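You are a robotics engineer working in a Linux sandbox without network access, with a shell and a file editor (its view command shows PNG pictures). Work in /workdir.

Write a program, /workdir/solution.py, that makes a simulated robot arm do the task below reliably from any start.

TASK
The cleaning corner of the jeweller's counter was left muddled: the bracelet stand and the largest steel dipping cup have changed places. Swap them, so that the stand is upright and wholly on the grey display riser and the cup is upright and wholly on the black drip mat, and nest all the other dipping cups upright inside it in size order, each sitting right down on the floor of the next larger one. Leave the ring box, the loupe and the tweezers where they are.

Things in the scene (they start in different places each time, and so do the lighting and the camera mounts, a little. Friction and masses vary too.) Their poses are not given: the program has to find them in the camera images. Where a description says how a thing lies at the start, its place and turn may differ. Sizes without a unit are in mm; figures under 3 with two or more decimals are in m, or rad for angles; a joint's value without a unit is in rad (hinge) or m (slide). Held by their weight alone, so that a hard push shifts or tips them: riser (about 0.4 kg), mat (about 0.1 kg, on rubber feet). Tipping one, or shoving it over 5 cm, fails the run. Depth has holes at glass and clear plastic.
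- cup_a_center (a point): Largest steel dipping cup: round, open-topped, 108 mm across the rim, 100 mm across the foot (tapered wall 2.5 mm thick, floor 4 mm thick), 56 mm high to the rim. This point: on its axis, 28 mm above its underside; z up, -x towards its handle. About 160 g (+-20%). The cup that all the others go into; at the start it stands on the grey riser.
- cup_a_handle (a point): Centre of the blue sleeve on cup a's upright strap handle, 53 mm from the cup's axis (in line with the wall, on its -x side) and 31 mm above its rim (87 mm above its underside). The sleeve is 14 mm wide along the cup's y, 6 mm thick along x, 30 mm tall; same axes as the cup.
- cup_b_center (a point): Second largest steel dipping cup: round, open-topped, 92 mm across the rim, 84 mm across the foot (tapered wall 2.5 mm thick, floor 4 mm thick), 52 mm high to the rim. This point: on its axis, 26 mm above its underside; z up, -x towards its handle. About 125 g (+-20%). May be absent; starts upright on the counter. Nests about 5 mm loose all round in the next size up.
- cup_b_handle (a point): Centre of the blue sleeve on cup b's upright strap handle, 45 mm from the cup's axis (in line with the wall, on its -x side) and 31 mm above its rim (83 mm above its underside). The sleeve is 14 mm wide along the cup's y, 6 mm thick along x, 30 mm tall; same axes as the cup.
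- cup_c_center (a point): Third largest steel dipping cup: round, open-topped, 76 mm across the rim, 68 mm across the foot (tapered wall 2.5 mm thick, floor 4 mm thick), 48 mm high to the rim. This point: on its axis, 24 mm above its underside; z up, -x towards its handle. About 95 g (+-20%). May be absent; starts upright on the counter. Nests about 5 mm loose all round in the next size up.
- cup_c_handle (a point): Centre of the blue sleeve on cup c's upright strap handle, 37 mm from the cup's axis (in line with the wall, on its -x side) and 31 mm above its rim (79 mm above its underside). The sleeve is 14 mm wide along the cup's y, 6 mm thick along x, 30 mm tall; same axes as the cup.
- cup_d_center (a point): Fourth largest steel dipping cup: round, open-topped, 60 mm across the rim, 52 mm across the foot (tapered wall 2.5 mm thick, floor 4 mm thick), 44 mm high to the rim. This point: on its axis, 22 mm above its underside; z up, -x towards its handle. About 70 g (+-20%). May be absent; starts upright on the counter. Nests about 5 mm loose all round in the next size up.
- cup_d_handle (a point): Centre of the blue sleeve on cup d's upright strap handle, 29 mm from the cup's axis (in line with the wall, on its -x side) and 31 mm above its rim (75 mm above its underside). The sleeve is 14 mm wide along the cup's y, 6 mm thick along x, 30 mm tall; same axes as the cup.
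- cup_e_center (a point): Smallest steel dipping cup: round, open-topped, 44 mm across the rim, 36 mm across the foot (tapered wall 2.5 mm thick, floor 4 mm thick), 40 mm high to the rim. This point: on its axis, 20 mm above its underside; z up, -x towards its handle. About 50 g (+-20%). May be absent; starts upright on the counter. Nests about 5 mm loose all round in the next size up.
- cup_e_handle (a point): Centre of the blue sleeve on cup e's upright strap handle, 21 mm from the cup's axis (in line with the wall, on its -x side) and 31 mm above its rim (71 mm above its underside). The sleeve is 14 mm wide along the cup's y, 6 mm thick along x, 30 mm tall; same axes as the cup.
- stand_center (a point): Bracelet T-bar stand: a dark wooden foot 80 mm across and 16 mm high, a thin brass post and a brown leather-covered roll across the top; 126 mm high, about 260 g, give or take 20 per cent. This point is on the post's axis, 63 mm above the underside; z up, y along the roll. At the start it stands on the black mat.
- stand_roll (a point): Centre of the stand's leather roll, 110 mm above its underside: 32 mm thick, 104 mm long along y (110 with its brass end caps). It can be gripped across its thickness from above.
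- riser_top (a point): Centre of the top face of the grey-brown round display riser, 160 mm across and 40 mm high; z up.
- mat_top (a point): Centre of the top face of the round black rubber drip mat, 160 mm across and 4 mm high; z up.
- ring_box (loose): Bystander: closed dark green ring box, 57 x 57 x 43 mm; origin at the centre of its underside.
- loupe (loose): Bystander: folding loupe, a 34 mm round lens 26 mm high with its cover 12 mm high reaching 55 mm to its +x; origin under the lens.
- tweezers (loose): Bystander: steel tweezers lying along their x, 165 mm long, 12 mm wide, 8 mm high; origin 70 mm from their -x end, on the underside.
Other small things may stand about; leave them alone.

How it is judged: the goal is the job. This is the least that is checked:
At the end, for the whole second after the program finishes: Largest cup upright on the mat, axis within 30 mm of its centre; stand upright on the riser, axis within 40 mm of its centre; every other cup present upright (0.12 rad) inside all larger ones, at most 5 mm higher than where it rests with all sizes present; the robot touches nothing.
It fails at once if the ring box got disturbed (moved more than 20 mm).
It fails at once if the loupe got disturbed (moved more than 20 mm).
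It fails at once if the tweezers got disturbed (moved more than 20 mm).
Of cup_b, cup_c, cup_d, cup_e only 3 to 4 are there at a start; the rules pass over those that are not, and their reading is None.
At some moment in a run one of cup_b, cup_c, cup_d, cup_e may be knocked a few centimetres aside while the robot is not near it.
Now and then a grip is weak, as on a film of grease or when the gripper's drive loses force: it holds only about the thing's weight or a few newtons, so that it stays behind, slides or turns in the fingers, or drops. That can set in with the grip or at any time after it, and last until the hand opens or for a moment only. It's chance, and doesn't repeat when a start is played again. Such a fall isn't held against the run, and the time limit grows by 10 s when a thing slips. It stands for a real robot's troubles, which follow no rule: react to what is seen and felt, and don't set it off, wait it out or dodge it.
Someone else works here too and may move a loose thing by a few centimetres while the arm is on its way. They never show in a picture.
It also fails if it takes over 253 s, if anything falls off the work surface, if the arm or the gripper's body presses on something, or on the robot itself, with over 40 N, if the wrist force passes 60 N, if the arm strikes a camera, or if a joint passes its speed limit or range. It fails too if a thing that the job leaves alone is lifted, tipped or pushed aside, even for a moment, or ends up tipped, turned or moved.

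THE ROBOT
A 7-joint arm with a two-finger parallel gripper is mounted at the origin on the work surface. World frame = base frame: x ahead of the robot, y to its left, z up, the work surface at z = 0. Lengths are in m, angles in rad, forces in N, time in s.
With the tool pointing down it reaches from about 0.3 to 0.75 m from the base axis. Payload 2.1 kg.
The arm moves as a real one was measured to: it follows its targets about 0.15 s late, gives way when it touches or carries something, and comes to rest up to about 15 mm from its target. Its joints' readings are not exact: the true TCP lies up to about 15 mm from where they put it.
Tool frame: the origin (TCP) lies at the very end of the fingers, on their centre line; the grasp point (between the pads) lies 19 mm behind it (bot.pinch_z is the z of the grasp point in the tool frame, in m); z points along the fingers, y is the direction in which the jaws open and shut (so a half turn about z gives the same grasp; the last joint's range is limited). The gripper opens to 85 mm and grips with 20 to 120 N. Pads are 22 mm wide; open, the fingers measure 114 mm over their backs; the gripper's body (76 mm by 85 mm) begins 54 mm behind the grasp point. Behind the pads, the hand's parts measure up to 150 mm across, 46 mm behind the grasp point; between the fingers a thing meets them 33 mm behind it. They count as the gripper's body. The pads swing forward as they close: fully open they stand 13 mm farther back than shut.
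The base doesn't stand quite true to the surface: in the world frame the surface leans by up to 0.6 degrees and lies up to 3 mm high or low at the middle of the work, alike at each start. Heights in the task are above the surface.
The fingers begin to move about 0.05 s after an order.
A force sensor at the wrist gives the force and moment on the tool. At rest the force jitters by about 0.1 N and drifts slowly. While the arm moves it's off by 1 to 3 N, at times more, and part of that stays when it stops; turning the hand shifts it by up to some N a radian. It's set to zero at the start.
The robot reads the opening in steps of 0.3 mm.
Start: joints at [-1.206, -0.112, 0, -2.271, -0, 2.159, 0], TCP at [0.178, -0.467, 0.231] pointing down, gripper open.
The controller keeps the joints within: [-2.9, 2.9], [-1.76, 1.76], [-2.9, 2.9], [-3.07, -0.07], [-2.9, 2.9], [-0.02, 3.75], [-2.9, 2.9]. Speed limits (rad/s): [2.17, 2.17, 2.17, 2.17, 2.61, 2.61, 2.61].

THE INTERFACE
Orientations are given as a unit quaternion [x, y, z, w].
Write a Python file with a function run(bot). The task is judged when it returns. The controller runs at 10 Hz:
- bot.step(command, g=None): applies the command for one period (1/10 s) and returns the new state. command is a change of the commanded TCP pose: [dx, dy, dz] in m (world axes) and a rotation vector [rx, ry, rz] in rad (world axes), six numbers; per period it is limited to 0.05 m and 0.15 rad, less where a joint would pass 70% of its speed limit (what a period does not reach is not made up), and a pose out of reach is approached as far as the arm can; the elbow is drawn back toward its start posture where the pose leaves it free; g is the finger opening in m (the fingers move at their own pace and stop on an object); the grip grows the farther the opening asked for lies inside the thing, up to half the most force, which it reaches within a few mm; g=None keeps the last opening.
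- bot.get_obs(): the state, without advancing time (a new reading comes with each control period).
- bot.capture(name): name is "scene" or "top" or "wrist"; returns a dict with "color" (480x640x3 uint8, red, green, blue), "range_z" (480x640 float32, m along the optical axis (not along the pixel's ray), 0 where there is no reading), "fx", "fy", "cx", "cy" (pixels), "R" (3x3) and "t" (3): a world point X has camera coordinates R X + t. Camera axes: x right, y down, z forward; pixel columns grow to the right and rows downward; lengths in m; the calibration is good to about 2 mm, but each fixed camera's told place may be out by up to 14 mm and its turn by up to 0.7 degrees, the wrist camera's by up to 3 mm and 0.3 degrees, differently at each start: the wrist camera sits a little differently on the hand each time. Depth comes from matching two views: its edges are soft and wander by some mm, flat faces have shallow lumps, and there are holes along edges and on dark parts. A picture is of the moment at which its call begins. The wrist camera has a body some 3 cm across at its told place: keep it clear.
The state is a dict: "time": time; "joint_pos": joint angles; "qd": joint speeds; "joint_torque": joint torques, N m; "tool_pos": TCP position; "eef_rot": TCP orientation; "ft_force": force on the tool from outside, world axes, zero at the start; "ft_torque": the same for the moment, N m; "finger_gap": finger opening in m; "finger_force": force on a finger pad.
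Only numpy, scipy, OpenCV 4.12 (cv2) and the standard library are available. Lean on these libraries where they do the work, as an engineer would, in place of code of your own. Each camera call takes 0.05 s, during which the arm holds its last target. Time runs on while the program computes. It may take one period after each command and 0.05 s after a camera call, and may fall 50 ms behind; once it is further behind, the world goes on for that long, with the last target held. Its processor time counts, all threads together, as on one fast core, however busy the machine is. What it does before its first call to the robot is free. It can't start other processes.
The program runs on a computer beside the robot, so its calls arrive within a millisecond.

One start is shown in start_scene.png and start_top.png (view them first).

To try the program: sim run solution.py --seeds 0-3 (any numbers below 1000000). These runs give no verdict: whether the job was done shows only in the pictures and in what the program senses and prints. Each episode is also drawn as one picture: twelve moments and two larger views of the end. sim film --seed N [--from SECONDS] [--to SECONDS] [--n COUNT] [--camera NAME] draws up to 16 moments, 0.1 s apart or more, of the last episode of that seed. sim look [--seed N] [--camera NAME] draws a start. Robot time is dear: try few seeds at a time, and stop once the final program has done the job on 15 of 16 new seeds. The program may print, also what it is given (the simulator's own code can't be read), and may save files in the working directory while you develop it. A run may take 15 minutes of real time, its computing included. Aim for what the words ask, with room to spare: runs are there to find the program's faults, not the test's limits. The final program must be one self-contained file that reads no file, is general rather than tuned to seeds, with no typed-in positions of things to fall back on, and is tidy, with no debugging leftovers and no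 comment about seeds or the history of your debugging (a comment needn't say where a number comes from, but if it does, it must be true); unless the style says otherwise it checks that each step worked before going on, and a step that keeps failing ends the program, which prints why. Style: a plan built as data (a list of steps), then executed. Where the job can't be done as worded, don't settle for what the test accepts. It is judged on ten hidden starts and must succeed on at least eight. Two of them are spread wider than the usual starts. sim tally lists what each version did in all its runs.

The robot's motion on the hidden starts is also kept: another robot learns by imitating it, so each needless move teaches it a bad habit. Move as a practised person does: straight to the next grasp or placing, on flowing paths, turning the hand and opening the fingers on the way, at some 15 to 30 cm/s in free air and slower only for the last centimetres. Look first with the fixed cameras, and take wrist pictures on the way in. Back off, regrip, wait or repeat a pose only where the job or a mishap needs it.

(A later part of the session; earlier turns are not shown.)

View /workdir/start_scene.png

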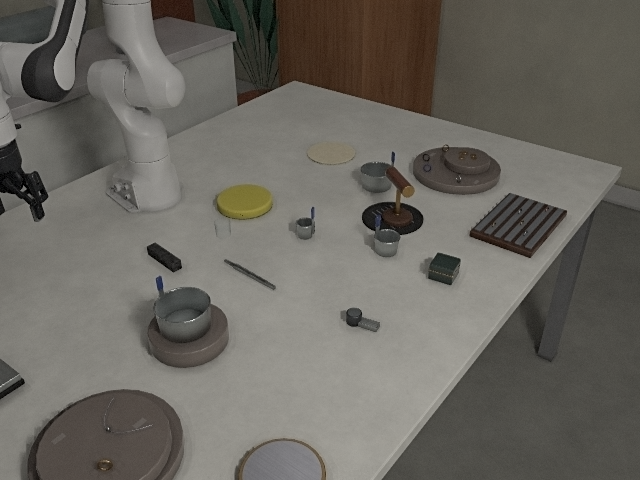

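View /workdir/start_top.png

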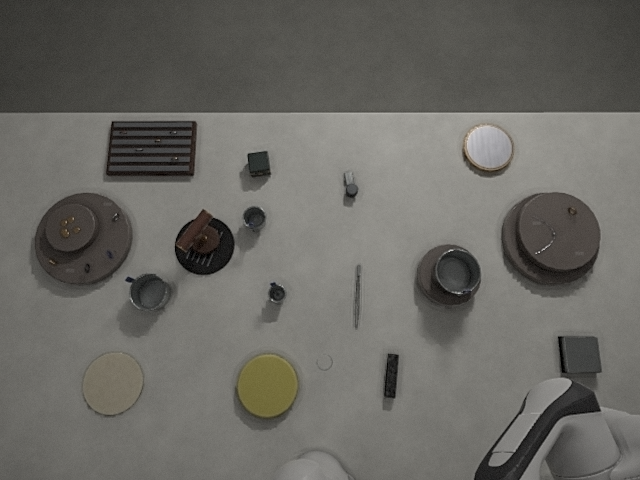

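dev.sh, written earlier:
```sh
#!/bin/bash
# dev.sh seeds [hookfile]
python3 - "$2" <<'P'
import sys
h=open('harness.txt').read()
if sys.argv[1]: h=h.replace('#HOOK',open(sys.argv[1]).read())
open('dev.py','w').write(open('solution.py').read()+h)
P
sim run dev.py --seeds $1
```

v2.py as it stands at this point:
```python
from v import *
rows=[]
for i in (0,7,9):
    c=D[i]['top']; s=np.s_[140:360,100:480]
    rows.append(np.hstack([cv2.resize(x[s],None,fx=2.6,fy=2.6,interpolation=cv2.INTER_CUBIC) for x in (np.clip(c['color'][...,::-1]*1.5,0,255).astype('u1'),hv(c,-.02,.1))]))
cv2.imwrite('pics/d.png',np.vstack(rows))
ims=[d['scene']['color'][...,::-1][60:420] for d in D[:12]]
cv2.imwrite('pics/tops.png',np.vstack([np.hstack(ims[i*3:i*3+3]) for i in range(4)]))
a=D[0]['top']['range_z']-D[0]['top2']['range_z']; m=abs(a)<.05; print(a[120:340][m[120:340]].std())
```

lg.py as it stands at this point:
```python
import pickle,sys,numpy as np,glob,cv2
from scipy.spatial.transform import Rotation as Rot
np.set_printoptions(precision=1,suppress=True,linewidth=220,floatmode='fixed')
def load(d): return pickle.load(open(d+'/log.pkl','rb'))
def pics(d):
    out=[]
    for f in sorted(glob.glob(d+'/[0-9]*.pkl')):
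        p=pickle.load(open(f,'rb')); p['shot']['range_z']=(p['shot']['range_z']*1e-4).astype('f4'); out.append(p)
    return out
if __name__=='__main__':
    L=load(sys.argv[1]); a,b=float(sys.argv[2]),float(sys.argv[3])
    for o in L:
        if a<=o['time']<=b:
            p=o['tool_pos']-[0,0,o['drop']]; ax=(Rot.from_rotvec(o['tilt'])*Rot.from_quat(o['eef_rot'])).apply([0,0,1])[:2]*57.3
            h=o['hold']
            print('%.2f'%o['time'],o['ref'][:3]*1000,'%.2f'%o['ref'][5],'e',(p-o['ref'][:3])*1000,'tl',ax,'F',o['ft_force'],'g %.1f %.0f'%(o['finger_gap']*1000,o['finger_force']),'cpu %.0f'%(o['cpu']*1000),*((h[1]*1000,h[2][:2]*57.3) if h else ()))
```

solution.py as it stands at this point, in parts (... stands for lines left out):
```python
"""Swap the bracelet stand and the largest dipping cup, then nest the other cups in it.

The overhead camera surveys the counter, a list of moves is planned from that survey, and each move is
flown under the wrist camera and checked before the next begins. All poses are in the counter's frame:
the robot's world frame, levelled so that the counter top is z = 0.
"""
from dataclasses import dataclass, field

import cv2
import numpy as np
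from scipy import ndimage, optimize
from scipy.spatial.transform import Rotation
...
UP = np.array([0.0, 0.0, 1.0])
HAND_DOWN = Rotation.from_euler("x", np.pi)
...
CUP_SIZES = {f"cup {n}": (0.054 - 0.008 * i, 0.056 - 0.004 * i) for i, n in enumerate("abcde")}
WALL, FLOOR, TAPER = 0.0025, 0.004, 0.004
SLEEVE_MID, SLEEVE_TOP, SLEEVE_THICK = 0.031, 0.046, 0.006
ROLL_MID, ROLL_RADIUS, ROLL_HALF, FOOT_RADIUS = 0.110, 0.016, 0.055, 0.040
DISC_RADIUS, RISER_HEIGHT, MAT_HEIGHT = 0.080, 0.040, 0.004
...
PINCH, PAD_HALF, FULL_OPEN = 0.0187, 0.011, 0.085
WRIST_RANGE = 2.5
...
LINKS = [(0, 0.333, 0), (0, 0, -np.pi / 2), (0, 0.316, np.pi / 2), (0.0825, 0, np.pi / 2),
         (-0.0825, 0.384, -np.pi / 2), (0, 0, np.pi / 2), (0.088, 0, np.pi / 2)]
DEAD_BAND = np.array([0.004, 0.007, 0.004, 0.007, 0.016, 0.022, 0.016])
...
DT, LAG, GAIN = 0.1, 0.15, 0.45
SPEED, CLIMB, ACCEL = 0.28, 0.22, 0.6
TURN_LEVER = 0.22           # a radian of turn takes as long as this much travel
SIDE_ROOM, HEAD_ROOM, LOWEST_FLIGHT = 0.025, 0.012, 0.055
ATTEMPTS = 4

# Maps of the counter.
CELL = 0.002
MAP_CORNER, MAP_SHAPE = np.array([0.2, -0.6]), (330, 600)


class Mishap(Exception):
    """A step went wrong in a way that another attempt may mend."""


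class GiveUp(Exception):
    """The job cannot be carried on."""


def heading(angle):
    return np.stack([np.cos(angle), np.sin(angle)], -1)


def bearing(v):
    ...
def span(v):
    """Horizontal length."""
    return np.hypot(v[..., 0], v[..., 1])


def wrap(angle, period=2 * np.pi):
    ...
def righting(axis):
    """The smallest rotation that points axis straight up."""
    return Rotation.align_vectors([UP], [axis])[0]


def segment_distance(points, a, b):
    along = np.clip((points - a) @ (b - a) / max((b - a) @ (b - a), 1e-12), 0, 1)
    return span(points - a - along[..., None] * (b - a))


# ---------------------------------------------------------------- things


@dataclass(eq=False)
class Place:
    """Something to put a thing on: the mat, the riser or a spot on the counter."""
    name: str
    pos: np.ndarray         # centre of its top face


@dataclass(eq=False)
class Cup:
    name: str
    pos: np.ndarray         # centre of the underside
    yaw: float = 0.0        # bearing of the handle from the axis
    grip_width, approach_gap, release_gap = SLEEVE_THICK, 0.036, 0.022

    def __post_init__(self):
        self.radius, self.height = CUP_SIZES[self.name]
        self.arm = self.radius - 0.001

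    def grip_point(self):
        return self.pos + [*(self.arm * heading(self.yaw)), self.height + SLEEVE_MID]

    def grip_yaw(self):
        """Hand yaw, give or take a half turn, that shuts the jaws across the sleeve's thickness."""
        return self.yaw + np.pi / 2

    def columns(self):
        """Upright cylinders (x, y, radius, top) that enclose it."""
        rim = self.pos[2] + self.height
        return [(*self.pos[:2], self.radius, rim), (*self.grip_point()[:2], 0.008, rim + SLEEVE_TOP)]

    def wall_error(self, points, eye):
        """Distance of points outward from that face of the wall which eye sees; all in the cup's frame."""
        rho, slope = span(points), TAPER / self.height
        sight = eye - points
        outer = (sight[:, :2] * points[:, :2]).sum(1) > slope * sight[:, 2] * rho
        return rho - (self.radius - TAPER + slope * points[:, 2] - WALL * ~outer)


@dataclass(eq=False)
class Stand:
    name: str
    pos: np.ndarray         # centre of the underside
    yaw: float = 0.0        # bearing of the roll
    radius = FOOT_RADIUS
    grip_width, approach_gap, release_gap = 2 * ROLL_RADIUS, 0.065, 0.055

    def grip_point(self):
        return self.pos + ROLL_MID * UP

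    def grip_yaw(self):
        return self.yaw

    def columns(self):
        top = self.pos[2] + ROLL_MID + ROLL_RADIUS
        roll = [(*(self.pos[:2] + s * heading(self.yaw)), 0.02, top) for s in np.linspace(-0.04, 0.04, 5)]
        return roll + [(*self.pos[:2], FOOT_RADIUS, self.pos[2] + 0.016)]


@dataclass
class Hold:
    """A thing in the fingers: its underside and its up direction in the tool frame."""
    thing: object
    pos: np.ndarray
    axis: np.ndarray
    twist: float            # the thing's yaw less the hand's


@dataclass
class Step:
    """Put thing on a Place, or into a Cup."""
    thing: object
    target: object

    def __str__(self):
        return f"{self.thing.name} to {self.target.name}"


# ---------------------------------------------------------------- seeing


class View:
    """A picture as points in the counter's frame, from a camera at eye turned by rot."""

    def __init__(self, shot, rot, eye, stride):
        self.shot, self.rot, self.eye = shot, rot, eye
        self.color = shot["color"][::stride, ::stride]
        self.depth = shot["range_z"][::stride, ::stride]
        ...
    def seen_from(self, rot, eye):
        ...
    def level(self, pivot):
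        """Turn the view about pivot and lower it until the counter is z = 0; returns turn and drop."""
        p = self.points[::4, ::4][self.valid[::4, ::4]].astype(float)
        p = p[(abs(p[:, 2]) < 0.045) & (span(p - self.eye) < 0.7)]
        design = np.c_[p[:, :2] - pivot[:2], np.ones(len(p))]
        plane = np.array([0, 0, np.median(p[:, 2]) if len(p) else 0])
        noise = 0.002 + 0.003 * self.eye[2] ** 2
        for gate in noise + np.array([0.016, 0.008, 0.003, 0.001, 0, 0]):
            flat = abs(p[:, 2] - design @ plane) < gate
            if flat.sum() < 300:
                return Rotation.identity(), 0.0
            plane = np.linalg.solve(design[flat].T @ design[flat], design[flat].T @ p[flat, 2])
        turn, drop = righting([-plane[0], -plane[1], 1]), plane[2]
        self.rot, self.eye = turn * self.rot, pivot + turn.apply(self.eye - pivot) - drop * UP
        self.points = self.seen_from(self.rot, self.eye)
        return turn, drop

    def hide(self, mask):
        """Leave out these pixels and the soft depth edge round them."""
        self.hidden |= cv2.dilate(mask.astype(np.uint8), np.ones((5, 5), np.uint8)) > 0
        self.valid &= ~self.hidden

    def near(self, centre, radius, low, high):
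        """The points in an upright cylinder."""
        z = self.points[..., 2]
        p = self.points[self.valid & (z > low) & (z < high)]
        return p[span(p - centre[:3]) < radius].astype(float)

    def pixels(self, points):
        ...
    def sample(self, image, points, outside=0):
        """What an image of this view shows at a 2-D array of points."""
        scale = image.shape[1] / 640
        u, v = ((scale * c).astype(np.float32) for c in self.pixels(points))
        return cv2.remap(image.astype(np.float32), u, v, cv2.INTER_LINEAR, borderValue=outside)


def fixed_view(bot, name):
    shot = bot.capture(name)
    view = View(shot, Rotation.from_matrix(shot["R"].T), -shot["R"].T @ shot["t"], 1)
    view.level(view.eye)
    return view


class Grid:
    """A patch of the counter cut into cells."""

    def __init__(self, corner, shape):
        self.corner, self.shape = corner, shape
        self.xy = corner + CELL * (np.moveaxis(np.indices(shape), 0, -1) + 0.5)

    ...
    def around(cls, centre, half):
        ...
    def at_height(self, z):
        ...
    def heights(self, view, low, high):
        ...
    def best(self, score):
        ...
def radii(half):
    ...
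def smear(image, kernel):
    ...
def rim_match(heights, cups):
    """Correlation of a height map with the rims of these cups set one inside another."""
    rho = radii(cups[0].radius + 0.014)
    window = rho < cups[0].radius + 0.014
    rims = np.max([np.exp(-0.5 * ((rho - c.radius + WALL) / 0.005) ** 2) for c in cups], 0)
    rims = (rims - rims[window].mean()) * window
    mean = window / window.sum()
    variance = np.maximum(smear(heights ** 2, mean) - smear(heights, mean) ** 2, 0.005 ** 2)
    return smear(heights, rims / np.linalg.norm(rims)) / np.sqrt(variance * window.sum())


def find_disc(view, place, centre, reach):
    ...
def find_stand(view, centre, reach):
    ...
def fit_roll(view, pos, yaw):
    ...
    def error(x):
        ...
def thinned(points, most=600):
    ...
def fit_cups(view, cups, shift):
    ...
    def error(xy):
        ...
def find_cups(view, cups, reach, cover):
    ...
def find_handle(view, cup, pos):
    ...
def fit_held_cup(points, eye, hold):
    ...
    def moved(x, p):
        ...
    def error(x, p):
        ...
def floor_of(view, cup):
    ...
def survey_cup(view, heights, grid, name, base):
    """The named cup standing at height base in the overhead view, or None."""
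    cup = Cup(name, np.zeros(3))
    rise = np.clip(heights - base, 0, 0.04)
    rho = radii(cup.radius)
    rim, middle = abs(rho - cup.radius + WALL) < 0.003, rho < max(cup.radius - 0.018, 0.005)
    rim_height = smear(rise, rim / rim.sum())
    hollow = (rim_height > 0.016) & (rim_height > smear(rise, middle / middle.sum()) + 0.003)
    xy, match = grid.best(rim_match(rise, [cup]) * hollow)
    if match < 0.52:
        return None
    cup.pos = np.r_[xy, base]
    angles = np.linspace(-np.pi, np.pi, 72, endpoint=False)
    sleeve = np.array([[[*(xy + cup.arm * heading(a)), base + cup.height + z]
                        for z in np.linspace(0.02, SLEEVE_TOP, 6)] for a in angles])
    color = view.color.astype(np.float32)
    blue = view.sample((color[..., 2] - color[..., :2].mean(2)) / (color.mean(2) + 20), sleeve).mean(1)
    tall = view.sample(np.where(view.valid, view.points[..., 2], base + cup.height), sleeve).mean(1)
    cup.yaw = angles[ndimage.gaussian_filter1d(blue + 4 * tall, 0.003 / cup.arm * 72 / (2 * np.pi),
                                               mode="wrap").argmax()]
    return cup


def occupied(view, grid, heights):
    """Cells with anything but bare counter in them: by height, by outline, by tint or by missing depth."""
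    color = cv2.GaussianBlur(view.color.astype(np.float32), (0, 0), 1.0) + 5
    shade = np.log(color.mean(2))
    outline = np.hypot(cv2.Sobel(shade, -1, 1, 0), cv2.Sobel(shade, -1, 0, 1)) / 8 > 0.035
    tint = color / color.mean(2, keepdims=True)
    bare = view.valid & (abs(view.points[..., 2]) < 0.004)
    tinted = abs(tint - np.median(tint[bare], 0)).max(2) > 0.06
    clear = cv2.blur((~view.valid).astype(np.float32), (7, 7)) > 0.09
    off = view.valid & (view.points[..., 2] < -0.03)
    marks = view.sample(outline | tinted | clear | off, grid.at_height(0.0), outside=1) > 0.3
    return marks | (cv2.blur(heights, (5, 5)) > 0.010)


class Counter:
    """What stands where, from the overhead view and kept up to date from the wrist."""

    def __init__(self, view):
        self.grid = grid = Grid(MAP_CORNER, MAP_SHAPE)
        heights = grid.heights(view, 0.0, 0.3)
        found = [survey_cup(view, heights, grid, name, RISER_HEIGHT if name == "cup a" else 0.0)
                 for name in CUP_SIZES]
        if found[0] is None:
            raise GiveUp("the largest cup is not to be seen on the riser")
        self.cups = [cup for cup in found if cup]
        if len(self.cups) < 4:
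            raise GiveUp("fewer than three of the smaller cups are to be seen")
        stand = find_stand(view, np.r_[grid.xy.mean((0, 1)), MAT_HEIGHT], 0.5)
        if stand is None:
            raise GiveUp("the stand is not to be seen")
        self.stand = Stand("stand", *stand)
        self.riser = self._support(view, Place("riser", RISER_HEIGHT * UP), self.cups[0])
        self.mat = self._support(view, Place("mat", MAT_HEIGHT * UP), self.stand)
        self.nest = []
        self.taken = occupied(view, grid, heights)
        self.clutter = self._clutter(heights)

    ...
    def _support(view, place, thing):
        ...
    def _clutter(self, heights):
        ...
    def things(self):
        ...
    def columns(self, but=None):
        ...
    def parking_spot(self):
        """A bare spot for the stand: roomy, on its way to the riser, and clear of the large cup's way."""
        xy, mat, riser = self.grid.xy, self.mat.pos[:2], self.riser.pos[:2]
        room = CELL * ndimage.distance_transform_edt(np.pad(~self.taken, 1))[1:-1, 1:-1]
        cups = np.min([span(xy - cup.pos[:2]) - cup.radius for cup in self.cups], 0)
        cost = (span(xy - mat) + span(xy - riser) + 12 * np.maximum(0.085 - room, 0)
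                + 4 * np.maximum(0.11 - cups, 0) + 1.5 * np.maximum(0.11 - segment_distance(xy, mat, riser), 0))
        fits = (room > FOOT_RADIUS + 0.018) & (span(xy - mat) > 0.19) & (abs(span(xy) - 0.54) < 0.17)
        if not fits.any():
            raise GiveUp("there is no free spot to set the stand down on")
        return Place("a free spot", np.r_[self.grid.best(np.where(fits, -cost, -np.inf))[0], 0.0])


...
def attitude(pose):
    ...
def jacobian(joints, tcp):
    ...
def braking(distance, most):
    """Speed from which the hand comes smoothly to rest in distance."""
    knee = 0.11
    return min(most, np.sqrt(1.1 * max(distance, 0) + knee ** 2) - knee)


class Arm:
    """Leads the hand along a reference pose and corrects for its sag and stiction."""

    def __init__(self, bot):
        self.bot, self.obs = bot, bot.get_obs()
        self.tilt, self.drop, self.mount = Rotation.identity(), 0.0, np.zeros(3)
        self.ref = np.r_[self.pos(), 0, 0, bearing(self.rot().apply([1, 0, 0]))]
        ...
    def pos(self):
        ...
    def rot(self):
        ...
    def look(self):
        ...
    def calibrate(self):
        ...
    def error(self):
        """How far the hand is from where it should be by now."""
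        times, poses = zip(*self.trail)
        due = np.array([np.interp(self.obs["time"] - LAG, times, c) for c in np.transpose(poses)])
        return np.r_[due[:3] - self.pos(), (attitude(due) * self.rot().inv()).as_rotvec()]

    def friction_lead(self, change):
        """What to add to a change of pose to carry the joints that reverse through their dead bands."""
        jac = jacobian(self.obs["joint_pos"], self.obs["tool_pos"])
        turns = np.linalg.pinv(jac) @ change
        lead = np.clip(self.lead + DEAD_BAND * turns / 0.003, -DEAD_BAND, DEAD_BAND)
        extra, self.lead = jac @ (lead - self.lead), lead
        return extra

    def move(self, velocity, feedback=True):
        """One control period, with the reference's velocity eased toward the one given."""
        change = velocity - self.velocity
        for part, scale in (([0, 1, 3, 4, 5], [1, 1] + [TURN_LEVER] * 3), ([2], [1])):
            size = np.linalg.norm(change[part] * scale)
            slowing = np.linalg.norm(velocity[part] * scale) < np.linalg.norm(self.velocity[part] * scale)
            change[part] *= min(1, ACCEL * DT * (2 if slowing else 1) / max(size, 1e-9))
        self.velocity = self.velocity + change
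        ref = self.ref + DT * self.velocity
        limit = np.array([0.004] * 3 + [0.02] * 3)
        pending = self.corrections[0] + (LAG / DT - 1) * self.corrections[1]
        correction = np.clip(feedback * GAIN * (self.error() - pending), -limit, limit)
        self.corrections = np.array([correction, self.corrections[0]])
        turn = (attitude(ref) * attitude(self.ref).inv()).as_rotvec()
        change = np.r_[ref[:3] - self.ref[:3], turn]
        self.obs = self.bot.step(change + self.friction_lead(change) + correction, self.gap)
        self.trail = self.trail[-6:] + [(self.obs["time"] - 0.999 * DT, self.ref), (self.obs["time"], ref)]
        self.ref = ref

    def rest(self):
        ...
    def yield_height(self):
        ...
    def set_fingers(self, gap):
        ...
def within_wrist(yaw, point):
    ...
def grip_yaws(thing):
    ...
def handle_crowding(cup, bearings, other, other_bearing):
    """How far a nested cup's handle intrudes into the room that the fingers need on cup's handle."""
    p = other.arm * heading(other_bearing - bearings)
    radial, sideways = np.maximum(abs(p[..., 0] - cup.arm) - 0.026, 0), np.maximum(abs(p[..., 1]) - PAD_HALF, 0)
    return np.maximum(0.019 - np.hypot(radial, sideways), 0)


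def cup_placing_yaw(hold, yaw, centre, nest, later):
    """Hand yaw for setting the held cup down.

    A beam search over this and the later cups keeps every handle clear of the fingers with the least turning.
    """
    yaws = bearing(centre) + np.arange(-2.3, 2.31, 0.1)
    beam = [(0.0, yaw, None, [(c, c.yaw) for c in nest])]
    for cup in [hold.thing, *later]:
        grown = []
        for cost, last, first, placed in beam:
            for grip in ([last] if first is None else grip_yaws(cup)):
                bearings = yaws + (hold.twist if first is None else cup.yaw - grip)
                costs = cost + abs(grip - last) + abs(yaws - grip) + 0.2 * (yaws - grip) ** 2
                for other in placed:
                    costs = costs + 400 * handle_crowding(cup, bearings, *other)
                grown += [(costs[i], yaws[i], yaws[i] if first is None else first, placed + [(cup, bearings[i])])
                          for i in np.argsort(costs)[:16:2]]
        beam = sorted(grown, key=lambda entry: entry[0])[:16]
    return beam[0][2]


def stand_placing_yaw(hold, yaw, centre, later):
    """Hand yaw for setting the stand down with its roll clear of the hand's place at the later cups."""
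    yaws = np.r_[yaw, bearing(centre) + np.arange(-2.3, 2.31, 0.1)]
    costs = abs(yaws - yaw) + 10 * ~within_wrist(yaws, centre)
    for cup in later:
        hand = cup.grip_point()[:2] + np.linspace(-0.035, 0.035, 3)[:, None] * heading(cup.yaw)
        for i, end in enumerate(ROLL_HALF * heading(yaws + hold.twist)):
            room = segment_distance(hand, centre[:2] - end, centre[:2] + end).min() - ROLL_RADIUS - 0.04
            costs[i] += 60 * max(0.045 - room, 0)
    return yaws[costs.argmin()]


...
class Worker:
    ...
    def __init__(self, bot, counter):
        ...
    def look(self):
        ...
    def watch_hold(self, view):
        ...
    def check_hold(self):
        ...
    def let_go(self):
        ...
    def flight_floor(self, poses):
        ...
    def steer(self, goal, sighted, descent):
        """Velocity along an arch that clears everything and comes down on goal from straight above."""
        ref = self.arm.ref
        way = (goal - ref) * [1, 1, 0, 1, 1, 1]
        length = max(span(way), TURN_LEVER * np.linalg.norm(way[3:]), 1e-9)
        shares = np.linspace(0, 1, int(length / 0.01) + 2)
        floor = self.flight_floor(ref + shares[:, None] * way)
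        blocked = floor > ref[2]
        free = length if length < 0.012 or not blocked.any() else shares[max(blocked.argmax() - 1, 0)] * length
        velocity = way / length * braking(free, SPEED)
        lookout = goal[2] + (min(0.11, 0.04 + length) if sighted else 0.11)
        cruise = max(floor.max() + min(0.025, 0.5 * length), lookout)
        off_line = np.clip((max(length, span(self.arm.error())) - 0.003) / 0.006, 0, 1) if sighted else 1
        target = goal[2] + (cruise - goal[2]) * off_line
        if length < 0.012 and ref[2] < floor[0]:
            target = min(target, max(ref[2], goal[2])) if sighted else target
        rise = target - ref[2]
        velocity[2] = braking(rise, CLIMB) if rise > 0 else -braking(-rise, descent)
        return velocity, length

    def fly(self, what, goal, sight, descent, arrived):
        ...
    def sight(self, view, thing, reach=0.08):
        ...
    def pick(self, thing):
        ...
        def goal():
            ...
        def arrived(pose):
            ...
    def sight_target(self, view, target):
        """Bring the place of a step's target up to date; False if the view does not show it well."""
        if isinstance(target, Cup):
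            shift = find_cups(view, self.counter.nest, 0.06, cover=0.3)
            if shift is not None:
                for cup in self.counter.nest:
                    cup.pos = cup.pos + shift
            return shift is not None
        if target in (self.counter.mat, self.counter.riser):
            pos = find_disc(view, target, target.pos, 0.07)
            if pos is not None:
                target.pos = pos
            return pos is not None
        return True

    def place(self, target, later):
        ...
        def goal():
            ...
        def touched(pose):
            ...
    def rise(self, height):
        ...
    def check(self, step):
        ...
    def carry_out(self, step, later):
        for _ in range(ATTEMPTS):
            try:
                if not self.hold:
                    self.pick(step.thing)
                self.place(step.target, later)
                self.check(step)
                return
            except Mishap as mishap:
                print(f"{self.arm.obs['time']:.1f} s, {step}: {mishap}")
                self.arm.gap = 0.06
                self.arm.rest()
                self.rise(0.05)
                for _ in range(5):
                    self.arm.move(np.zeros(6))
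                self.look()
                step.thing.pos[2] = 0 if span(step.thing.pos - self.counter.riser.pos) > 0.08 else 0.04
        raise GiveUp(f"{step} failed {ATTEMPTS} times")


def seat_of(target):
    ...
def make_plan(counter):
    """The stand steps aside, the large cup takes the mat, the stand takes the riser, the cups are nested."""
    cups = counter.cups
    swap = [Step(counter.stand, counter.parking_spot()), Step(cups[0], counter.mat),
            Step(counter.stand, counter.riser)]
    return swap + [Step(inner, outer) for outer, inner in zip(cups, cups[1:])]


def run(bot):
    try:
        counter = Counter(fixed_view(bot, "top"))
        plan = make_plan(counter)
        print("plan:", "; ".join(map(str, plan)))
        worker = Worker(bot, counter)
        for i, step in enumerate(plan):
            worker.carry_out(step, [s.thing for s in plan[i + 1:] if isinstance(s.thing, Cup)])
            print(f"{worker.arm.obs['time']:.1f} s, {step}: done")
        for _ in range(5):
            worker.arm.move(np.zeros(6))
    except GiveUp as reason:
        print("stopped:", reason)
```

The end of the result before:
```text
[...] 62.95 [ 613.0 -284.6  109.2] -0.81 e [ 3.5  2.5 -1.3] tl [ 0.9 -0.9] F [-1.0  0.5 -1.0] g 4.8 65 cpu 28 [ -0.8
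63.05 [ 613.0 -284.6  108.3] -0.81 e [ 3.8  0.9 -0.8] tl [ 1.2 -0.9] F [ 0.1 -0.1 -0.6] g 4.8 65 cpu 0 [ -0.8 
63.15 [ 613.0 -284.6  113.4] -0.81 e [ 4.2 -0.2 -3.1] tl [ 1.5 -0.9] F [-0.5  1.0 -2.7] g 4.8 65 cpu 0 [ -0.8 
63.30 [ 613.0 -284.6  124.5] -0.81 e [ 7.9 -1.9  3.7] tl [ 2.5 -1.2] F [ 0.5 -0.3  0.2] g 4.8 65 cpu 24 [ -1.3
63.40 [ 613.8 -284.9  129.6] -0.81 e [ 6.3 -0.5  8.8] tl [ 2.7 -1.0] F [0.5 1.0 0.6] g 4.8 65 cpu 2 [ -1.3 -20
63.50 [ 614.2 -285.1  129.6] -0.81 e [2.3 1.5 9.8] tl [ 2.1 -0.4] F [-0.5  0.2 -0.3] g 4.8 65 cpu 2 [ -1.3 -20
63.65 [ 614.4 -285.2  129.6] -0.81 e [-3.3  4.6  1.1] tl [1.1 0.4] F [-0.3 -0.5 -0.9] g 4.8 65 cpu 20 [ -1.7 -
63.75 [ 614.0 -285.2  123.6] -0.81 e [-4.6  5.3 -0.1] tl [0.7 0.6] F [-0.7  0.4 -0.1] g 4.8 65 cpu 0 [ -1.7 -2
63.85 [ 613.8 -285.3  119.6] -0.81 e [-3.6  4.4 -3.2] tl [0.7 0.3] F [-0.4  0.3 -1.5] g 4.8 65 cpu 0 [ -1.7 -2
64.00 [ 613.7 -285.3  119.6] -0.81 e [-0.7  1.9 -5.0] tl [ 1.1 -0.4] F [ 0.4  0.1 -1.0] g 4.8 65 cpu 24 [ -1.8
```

```bash
cd /workdir; cat > replay.py <<'E'
from lg import *
import solution as S
class B:
    def __init__(s,p): s.p=p
    def capture(s,n): return s.p['shot']
    def get_obs(s): return s.p['obs']
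def view_of(p):
    a=S.Arm(B(p)); a.tilt,a.drop,a.mount=p['state']; v=a.look(); v.hide(v.hand); return v,a
E
cat > t3.py <<'E'
from replay import *
ims=[]
for d in ('data/r_220136467','data/r_220047692','data/r_220045128'):
  print(d)
  for p in pics(d):
    if not p['state'] or p['hold']: continue
    v,a=view_of(p)
    for n,pos,yaw in p['things']:
        if n=='stand' and d.endswith('467') and p['obs']['time']<4:
            q=v.near(pos,.02,.03,.08); 
            if len(q)>30: print('post',np.percentile(S.span(q-pos),[25,50,75])*1000)
        if n in('cup e','cup d') and pos[2]<.002 and S.span(pos-a.pos())<.15:
            c=S.Cup(n,pos,yaw); sh=S.find_cups(v,[c],.08,.5)
            if sh is None: continue
            pos=pos+sh; y=S.find_handle(v,c,pos)
            col=v.shot['color'].astype('f4'); blue=((col[...,2]-col[...,:2].mean(2))/(col.mean(2)+20)>.25).astype('f4')
            an=yaw+np.linspace(-1,1,101)
            pts=np.array([[pos+[*(Rot.from_euler('z',t).apply([c.arm+dr,w,0])[:2]),c.height+z] for z in (.018,.026,.035,.045) for w in np.linspace(-.007,.007,7) for dr in (-.002,.002)] for t in an])
            sc=v.sample(blue,pts).mean(1); yb=an[sc>sc.max()-.08].mean()
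            print('%.1f'%p['obs']['time'],n,pos[:2]*1000,'z%.0f'%(a.pos()[2]*1000),y and '%.2f'%S.wrap(y),'blue %.2f %.2f'%(S.wrap(yb),sc.max()))
            if d.endswith('467') and n=='cup e': 
                u,w=map(int,v.pixels(c.grip_point())); ims.append(cv2.resize(cv2.getRectSubPix(v.shot['color'][...,::-1].copy(),(120,120),(u,w)),None,fx=3,fy=3))
cv2.imwrite('pics/d.png',np.hstack(ims[:6]))
E
python3 t3.py
```

View /workdir/pics/d.png

```text
data/r_220136467
post [2.8 4.4 6.1]
post [4.5 5.0 5.5]
9.8 cup d [472.7 -25.7] z206 2.44 blue 2.39 0.54
9.8 cup e [702.7  41.9] z206 2.00 blue 1.86 0.36
10.2 cup e [703.4  43.2] z218 1.94 blue 1.97 0.27
19.6 cup d [514.4 -34.9] z154 2.40 blue 2.43 0.70
36.5 cup d [513.1 -34.7] z167 2.40 blue 2.36 0.39
36.9 cup d [513.7 -32.9] z157 2.39 blue 2.18 0.29
37.2 cup d [514.7 -32.3] z124 2.35 blue 2.24 0.24
44.6 cup e [703.3  41.3] z161 None blue 2.18 0.00
44.9 cup e [703.5  41.7] z161 2.00 blue 1.80 0.39
45.3 cup e [703.4  41.2] z157 1.93 blue 1.81 0.48
45.6 cup e [704.3  42.1] z124 1.91 blue 1.71 0.46
46.0 cup e [704.3  42.2] z109 1.99 blue 1.72 0.43
46.3 cup e [705.0  42.6] z79 1.96 blue 1.73 0.46
46.7 cup e [704.6  42.7] z95 1.95 blue 1.74 0.42
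data/r_220047692
10.0 cup d [671.4 182.4] z212 -1.14 blue -1.18 0.62
10.8 cup d [671.9 184.5] z219 -1.12 blue -1.13 0.67
11.1 cup d [672.5 185.3] z217 None blue -1.22 0.00
11.4 cup d [673.0 185.8] z217 -1.14 blue -1.14 0.46
28.4 cup d [672.4 185.1] z206 -1.15 blue -1.10 0.68
28.9 cup d [671.9 185.4] z177 -1.12 blue -0.93 0.38
46.3 cup d [671.2 182.8] z165 -1.13 blue -0.91 0.49
46.6 cup d [671.5 183.2] z161 -1.14 blue -0.99 0.53
47.0 cup d [672.2 183.5] z129 -1.07 blue -1.02 0.51
47.4 cup d [672.5 183.9] z111 -1.14 blue -1.01 0.47
47.7 cup d [672.4 183.9] z103 -1.11 blue -1.02 0.44
56.6 cup e [461.2 282.4] z161 -1.05 blue -0.90 0.42
57.0 cup e [461.8 283.2] z152 -1.04 blue -0.83 0.47
57.3 cup e [462.4 284.1] z111 -1.02 blue -0.89 0.41
data/r_220045128
3.5 cup d [616.7 172.3] z205 3.12 blue 3.14 0.51
3.9 cup d [617.4 172.6] z203 3.09 blue 3.08 0.10
4.2 cup d [617.6 172.7] z197 3.12 blue -2.89 0.13
12.4 cup e [612.5 -43.2] z215 -0.79 blue -0.80 0.29
12.8 cup e [611.8 -44.9] z217 -0.75 blue -0.38 0.22
21.4 cup d [617.3 173.4] z202 -3.10 blue -3.11 0.46
21.8 cup d [616.9 172.7] z200 -3.10 blue -3.11 0.50
29.1 cup e [612.8 -45.0] z205 -0.70 blue -0.59 0.33
29.8 cup d [616.1 170.7] z177 3.14 blue -3.13 0.40
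30.1 cup d [617.2 171.9] z175 -3.13 blue -3.12 0.53
37.5 cup d [618.4 172.9] z172 None blue -3.14 0.00
38.3 cup e [592.6  28.8] z172 -0.64 blue -0.67 0.63
38.6 cup e [591.6  26.8] z172 -0.63 blue -0.61 0.63
48.1 cup d [619.4 172.7] z162 -3.11 blue -3.14 0.53
48.5 cup d [618.5 172.4] z160 -3.12 blue -3.03 0.47
48.8 cup d [618.2 172.9] z129 -3.11 blue -3.01 0.50
49.1 cup d [618.4 173.0] z106 -3.10 blue -3.02 0.47
56.3 cup e [593.3  27.2] z162 -0.64 blue -0.68 0.47
56.6 cup e [593.1  26.6] z151 -0.67 blue -0.85 0.50
57.0 cup e [593.9  26.9] z114 -0.61 blue -0.80 0.58
57.4 cup e [593.7  26.7] z105 -0.66 blue -0.75 0.55
```

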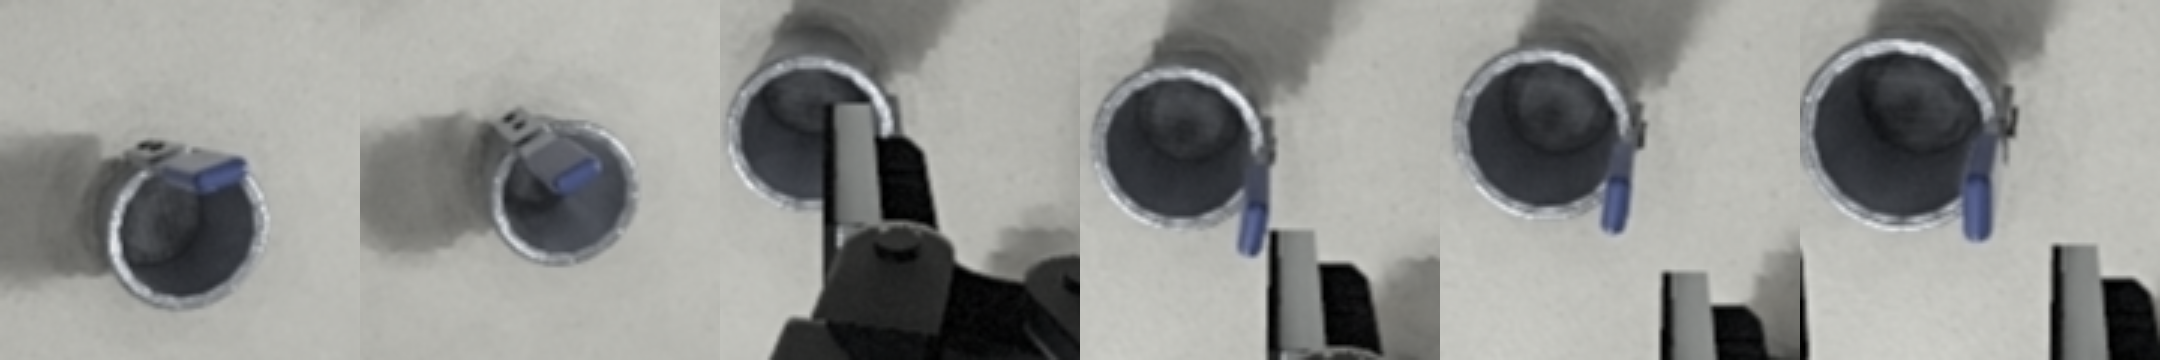

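```bash
cd /workdir; cp solution.py v1.py; cat > solution.py <<'E'
"""Swap the bracelet stand and the largest dipping cup, then nest the other cups in it.

The overhead camera surveys the counter, a list of steps is planned from that survey, and each step is
flown under the wrist camera and checked before the next begins. Lengths are in m and angles in rad.
Poses are in the counter's frame: the robot's world frame, levelled so that the counter top is z = 0.
"""
from dataclasses import dataclass

import cv2
import numpy as np
from scipy import ndimage, optimize
from scipy.spatial import cKDTree
from scipy.spatial.transform import Rotation

cv2.setNumThreads(1)

UP = np.array([0.0, 0.0, 1.0])
HAND_DOWN = Rotation.from_euler("x", np.pi)

# The things.
CUP_SIZES = {f"cup {n}": (0.054 - 0.008 * i, 0.056 - 0.004 * i) for i, n in enumerate("abcde")}
WALL, FLOOR, TAPER = 0.0025, 0.004, 0.004
SLEEVE_MID, SLEEVE_TOP, SLEEVE_THICK = 0.031, 0.046, 0.006
ROLL_MID, ROLL_RADIUS, ROLL_HALF = 0.110, 0.016, 0.055
FOOT_RADIUS, FOOT_HEIGHT, POST_RADIUS = 0.040, 0.016, 0.0055
DISC_RADIUS, RISER_HEIGHT, MAT_HEIGHT = 0.080, 0.040, 0.004
UPRIGHT, LYING = 0.07, 1.0      # a thing leans less than the one or more than the other

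# The hand.
PINCH, PAD_HALF, FULL_OPEN = 0.0187, 0.011, 0.085
FIRM_GRIP = 30.0                # N on a pad; a sound grip gives about 60
WRIST_RANGE = 2.5

# The arm: its links (modified Denavit-Hartenberg a, d, alpha), the way from its last joint to the TCP,
# and how far each joint's target is made to lead the joint to overcome its friction.
LINKS = [(0, 0.333, 0), (0, 0, -np.pi / 2), (0, 0.316, np.pi / 2), (0.0825, 0, np.pi / 2),
         (-0.0825, 0.384, -np.pi / 2), (0, 0, np.pi / 2), (0.088, 0, np.pi / 2)]
TOOL_LENGTH = 0.28
DEAD_BAND = np.array([0.004, 0.007, 0.004, 0.007, 0.016, 0.022, 0.016])

# Motion.
DT, LAG, GAIN = 0.1, 0.15, 0.45
SPEED, CLIMB, ACCEL = 0.28, 0.22, 0.6
TURN_LEVER = 0.22               # a radian of turn takes as long as this much travel
SIDE_ROOM, HEAD_ROOM, LOWEST_FLIGHT, LOOKOUT = 0.03, 0.012, 0.055, 0.11
OVERTRAVEL = 0.008              # how far below its seat a thing is aimed, to be set down by feel
ATTEMPTS = 5

# Maps of the counter.
CELL = 0.002
MAP_CORNER, MAP_SHAPE = np.array([0.2, -0.6]), (330, 600)


class Mishap(Exception):
    """A step went wrong in a way that another attempt may mend."""


class GiveUp(Exception):
    """The job cannot be carried on."""


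# ---------------------------------------------------------------- geometry


def heading(angle):
    return np.stack([np.cos(angle), np.sin(angle)], -1)


def bearing(v):
    return np.arctan2(v[..., 1], v[..., 0])


def span(v):
    """Horizontal length."""
    return np.hypot(v[..., 0], v[..., 1])


def wrap(angle, period=2 * np.pi):
    return (angle + period / 2) % period - period / 2


def spin(angle):
    return Rotation.from_euler("z", angle)


def righting(axis):
    """The smallest rotation that points axis straight up."""
    return Rotation.align_vectors([UP], [axis])[0]


def attitude(pose):
    """Rotation of hand poses (x, y, z, lean about x, lean about y, yaw); no lean is pointing down."""
    return Rotation.from_rotvec(pose[..., 3:] * [1, 1, 0]) * spin(pose[..., 5]) * HAND_DOWN


def backed_off(pose, distance):
    """The hand pose drawn back along the fingers."""
    return np.r_[pose[:3] - attitude(pose).apply(distance * UP), pose[3:]]


def segment_distance(points, a, b):
    along = np.clip((points - a) @ (b - a) / max((b - a) @ (b - a), 1e-12), 0, 1)
    return span(points - a - along[..., None] * (b - a))


def cylinder_distance(radial, axial, radius, half):
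    """Signed distance from a solid cylinder, given the distances from its axis and its middle."""
    a, b = radial - radius, abs(axial) - half
    return np.hypot(np.maximum(a, 0), np.maximum(b, 0)) + np.minimum(np.maximum(a, b), 0)


# ---------------------------------------------------------------- things


@dataclass(eq=False)
class Place:
    """Something to put a thing on: the mat, the riser or a spot on the counter."""
    name: str
    pos: np.ndarray             # centre of its top face
    tolerance: float            # how far from that centre a thing may end up


@dataclass
class Grip:
    """A way to take a thing. The hand may also be a half turn round from pose."""
    pose: np.ndarray
    width: float
    approach_gap: float
    release_gap: float


class Thing:
    """Its frame starts at the centre of its underside: z up, x to a cup's handle or along the stand's roll."""

    def __init__(self, name):
        self.name, self.pos, self.rot = name, np.zeros(3), Rotation.identity()

    def stand_at(self, pos, yaw):
        self.pos, self.rot = pos, spin(yaw)

    @property
    def axis(self):
        return self.rot.apply(UP)

    @property
    def lean(self):
        return np.arccos(np.clip(self.axis[2], -1, 1))

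    @property
    def yaw(self):
        return bearing((righting(self.axis) * self.rot).apply([1, 0, 0]))

    def point(self, local):
        return self.pos + self.rot.apply(local)

    def local(self, points):
        return (points - self.pos) @ self.rot.as_matrix()

    def top_grip(self, local, turn, *gaps):
        """From above, with the fingers along its axis."""
        lean = -righting(self.axis).as_rotvec()[:2]
        return Grip(np.r_[self.point(local) - PINCH * self.axis, lean, self.yaw + turn], *gaps)

    def side_grip(self, height, slant, depth, *gaps):
        """Across a lying thing, with the hand slanted toward its top so that it can be stood up."""
        toward = bearing(self.axis)
        pose = np.r_[self.point(height * UP), slant * heading(toward + np.pi / 2), toward]
        return Grip(backed_off(pose, -depth), *gaps)


class Cup(Thing):
    def __init__(self, name):
        super().__init__(name)
        self.radius, self.height = CUP_SIZES[name]
        self.arm = self.radius - 0.001

    def handle(self):
        return self.point([self.arm, 0, self.height + SLEEVE_MID])

    def grip(self):
        if self.lean < LYING:
            return self.top_grip([self.arm, 0, self.height + SLEEVE_MID], np.pi / 2, SLEEVE_THICK, 0.036, 0.022)
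        width = 2 * self.radius - TAPER
        if width > FULL_OPEN - 0.008 or self.lean > 2.0:
            raise GiveUp(f"the {self.name} has fallen over and lies so that the hand cannot stand it up")
        gap = min(width + 0.03, FULL_OPEN)
        return self.side_grip(self.height / 2 + 0.003, 0.7, min(self.radius - 0.014, PINCH), width, gap, gap)

    def columns(self):
        """Upright cylinders (x, y, radius, top) that enclose it."""
        rim, handle = self.point(self.height * UP), self.handle()
        top = max(rim[2], self.pos[2]) + self.radius * span(self.axis)
        return [(*rim[:2], self.radius, top), (*self.pos[:2], self.radius, top),
                (*handle[:2], 0.012, handle[2] + SLEEVE_TOP - SLEEVE_MID)]

    def envelops(self, q, room):
        """Which points of its own frame are within room of its body."""
        return cylinder_distance(span(q), q[..., 2] - self.height / 2, self.radius, self.height / 2) < room

    def wall_error(self, q, eye):
        """How far points lie outside that face of the wall which eye sees; all in its own frame."""
        rho, slope = span(q), TAPER / self.height
        sight = eye - q
        outer = (sight[:, :2] * q[:, :2]).sum(1) > slope * sight[:, 2] * rho
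        return rho - (self.radius - TAPER + slope * q[:, 2] - WALL * ~outer)

    def surface_error(self, q, eye):
        wall = self.wall_error(q, eye)
        wall = np.copysign(np.hypot(wall, q[:, 2] - np.clip(q[:, 2], 0, self.height)), wall)
        floor = cylinder_distance(span(q), q[:, 2] - FLOOR / 2, self.radius - TAPER, FLOOR / 2)
        return np.where(abs(floor) < abs(wall), floor, wall)

    def guesses(self, points):
        """Poses to start from when all that is known is that these points are on it."""
        middle, top = (points.min(0) + points.max(0)) / 2, np.percentile(points[:, 2], 90)
        for lean, count in ((0, 1), (0.6, 8), (np.pi / 2, 8)):
            for angle in 2 * np.pi * np.arange(count) / count:
                rot = Rotation.from_rotvec([*(lean * heading(angle)), 0])
                depth = self.radius * np.sin(lean) + self.height / 2 * np.cos(lean)
                yield np.r_[middle[:2], top - depth] - rot.apply(self.height / 2 * UP), rot


class Stand(Thing):
    radius, height = FOOT_RADIUS, ROLL_MID + ROLL_RADIUS

    def grip(self):
        if self.lean < LYING:
            return self.top_grip(ROLL_MID * UP, 0, 2 * ROLL_RADIUS, 0.065, 0.055)
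        return self.side_grip(0.047, 0.8, 0.014, 2 * POST_RADIUS, 0.045, 0.04)

    def columns(self):
        roll = self.point([[s, 0, ROLL_MID] for s in np.linspace(-0.04, 0.04, 5)])
        foot = self.pos[2] + FOOT_HEIGHT + FOOT_RADIUS * span(self.axis)
        return [(x, y, 0.02, z + ROLL_RADIUS) for x, y, z in roll] + [(*self.pos[:2], FOOT_RADIUS, foot)]

    def envelops(self, q, room):
        return self.surface_error(q, None) < room

    def surface_error(self, q, eye):
        x, y, z = np.moveaxis(q, -1, 0)
        return np.min([cylinder_distance(span(q), z - FOOT_HEIGHT / 2, FOOT_RADIUS, FOOT_HEIGHT / 2),
                       cylinder_distance(span(q), z - ROLL_MID / 2, POST_RADIUS, ROLL_MID / 2),
                       cylinder_distance(np.hypot(y, z - ROLL_MID), x, ROLL_RADIUS, ROLL_HALF)], 0)

    def guesses(self, points):
        middle, top = points.mean(0), np.percentile(points[:, 2], 95)
        fallen = np.pi / 2 + (FOOT_RADIUS - ROLL_RADIUS) / ROLL_MID
        for angle in np.arange(12) * np.pi / 6:
            yield np.r_[middle[:2], top - self.height], spin(angle / 2)
            rot = Rotation.from_euler("xz", [fallen, angle])
            yield np.r_[middle[:2] - rot.apply(0.07 * UP)[:2], FOOT_RADIUS], rot


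@dataclass
class Hold:
    """A thing in the fingers, with its pose in the tool frame and where it was taken from."""
    thing: Thing
    grip: Grip
    pos: np.ndarray
    rot: Rotation
    origin: np.ndarray
    askew: bool = False         # it has slid or turned too far to be carried on

    def hand_pose(self, seat, yaw):
        """The hand pose of this yaw that has the thing upright on seat."""
        lean = righting((spin(yaw) * HAND_DOWN * self.rot).apply(UP)).as_rotvec()[:2]
        return np.r_[seat - attitude(np.r_[seat, lean, yaw]).apply(self.pos), lean, yaw]

    def twist(self):
        """The upright thing's yaw less the hand's."""
        return bearing((attitude(self.hand_pose(UP, 0.0)) * self.rot).apply([1, 0, 0]))


@dataclass
class Step:
    """Put thing on a Place, or into a Cup."""
    thing: Thing
    target: object

    def __str__(self):
        return f"{self.thing.name} to {self.target.name}"

    def seat(self):
        """Where the thing's underside comes to rest."""
        return self.target.pos + FLOOR * UP * isinstance(self.target, Cup)

    def fault(self):
        """What keeps the thing, as last seen, from being where this step puts it; None if nothing does."""
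        thing, target, miss = self.thing, self.target, self.thing.pos - self.seat()
        if thing.lean > UPRIGHT:
            return f"the {thing.name} leans by {np.degrees(thing.lean):.0f} degrees"
        if abs(miss[2]) > 0.003:
            return f"the {thing.name} is {1000 * miss[2]:.0f} mm above its seat"
        if span(miss) > (target.radius - thing.radius + 0.002 if isinstance(target, Cup) else target.tolerance):
            return f"the {thing.name} is {1000 * span(miss):.0f} mm off centre"
        return None


# ---------------------------------------------------------------- seeing


class View:
    """A picture as points in the counter's frame, from a camera at eye turned by rot."""

    def __init__(self, shot, rot, eye, stride):
        self.shot, self.rot, self.eye = shot, rot, eye
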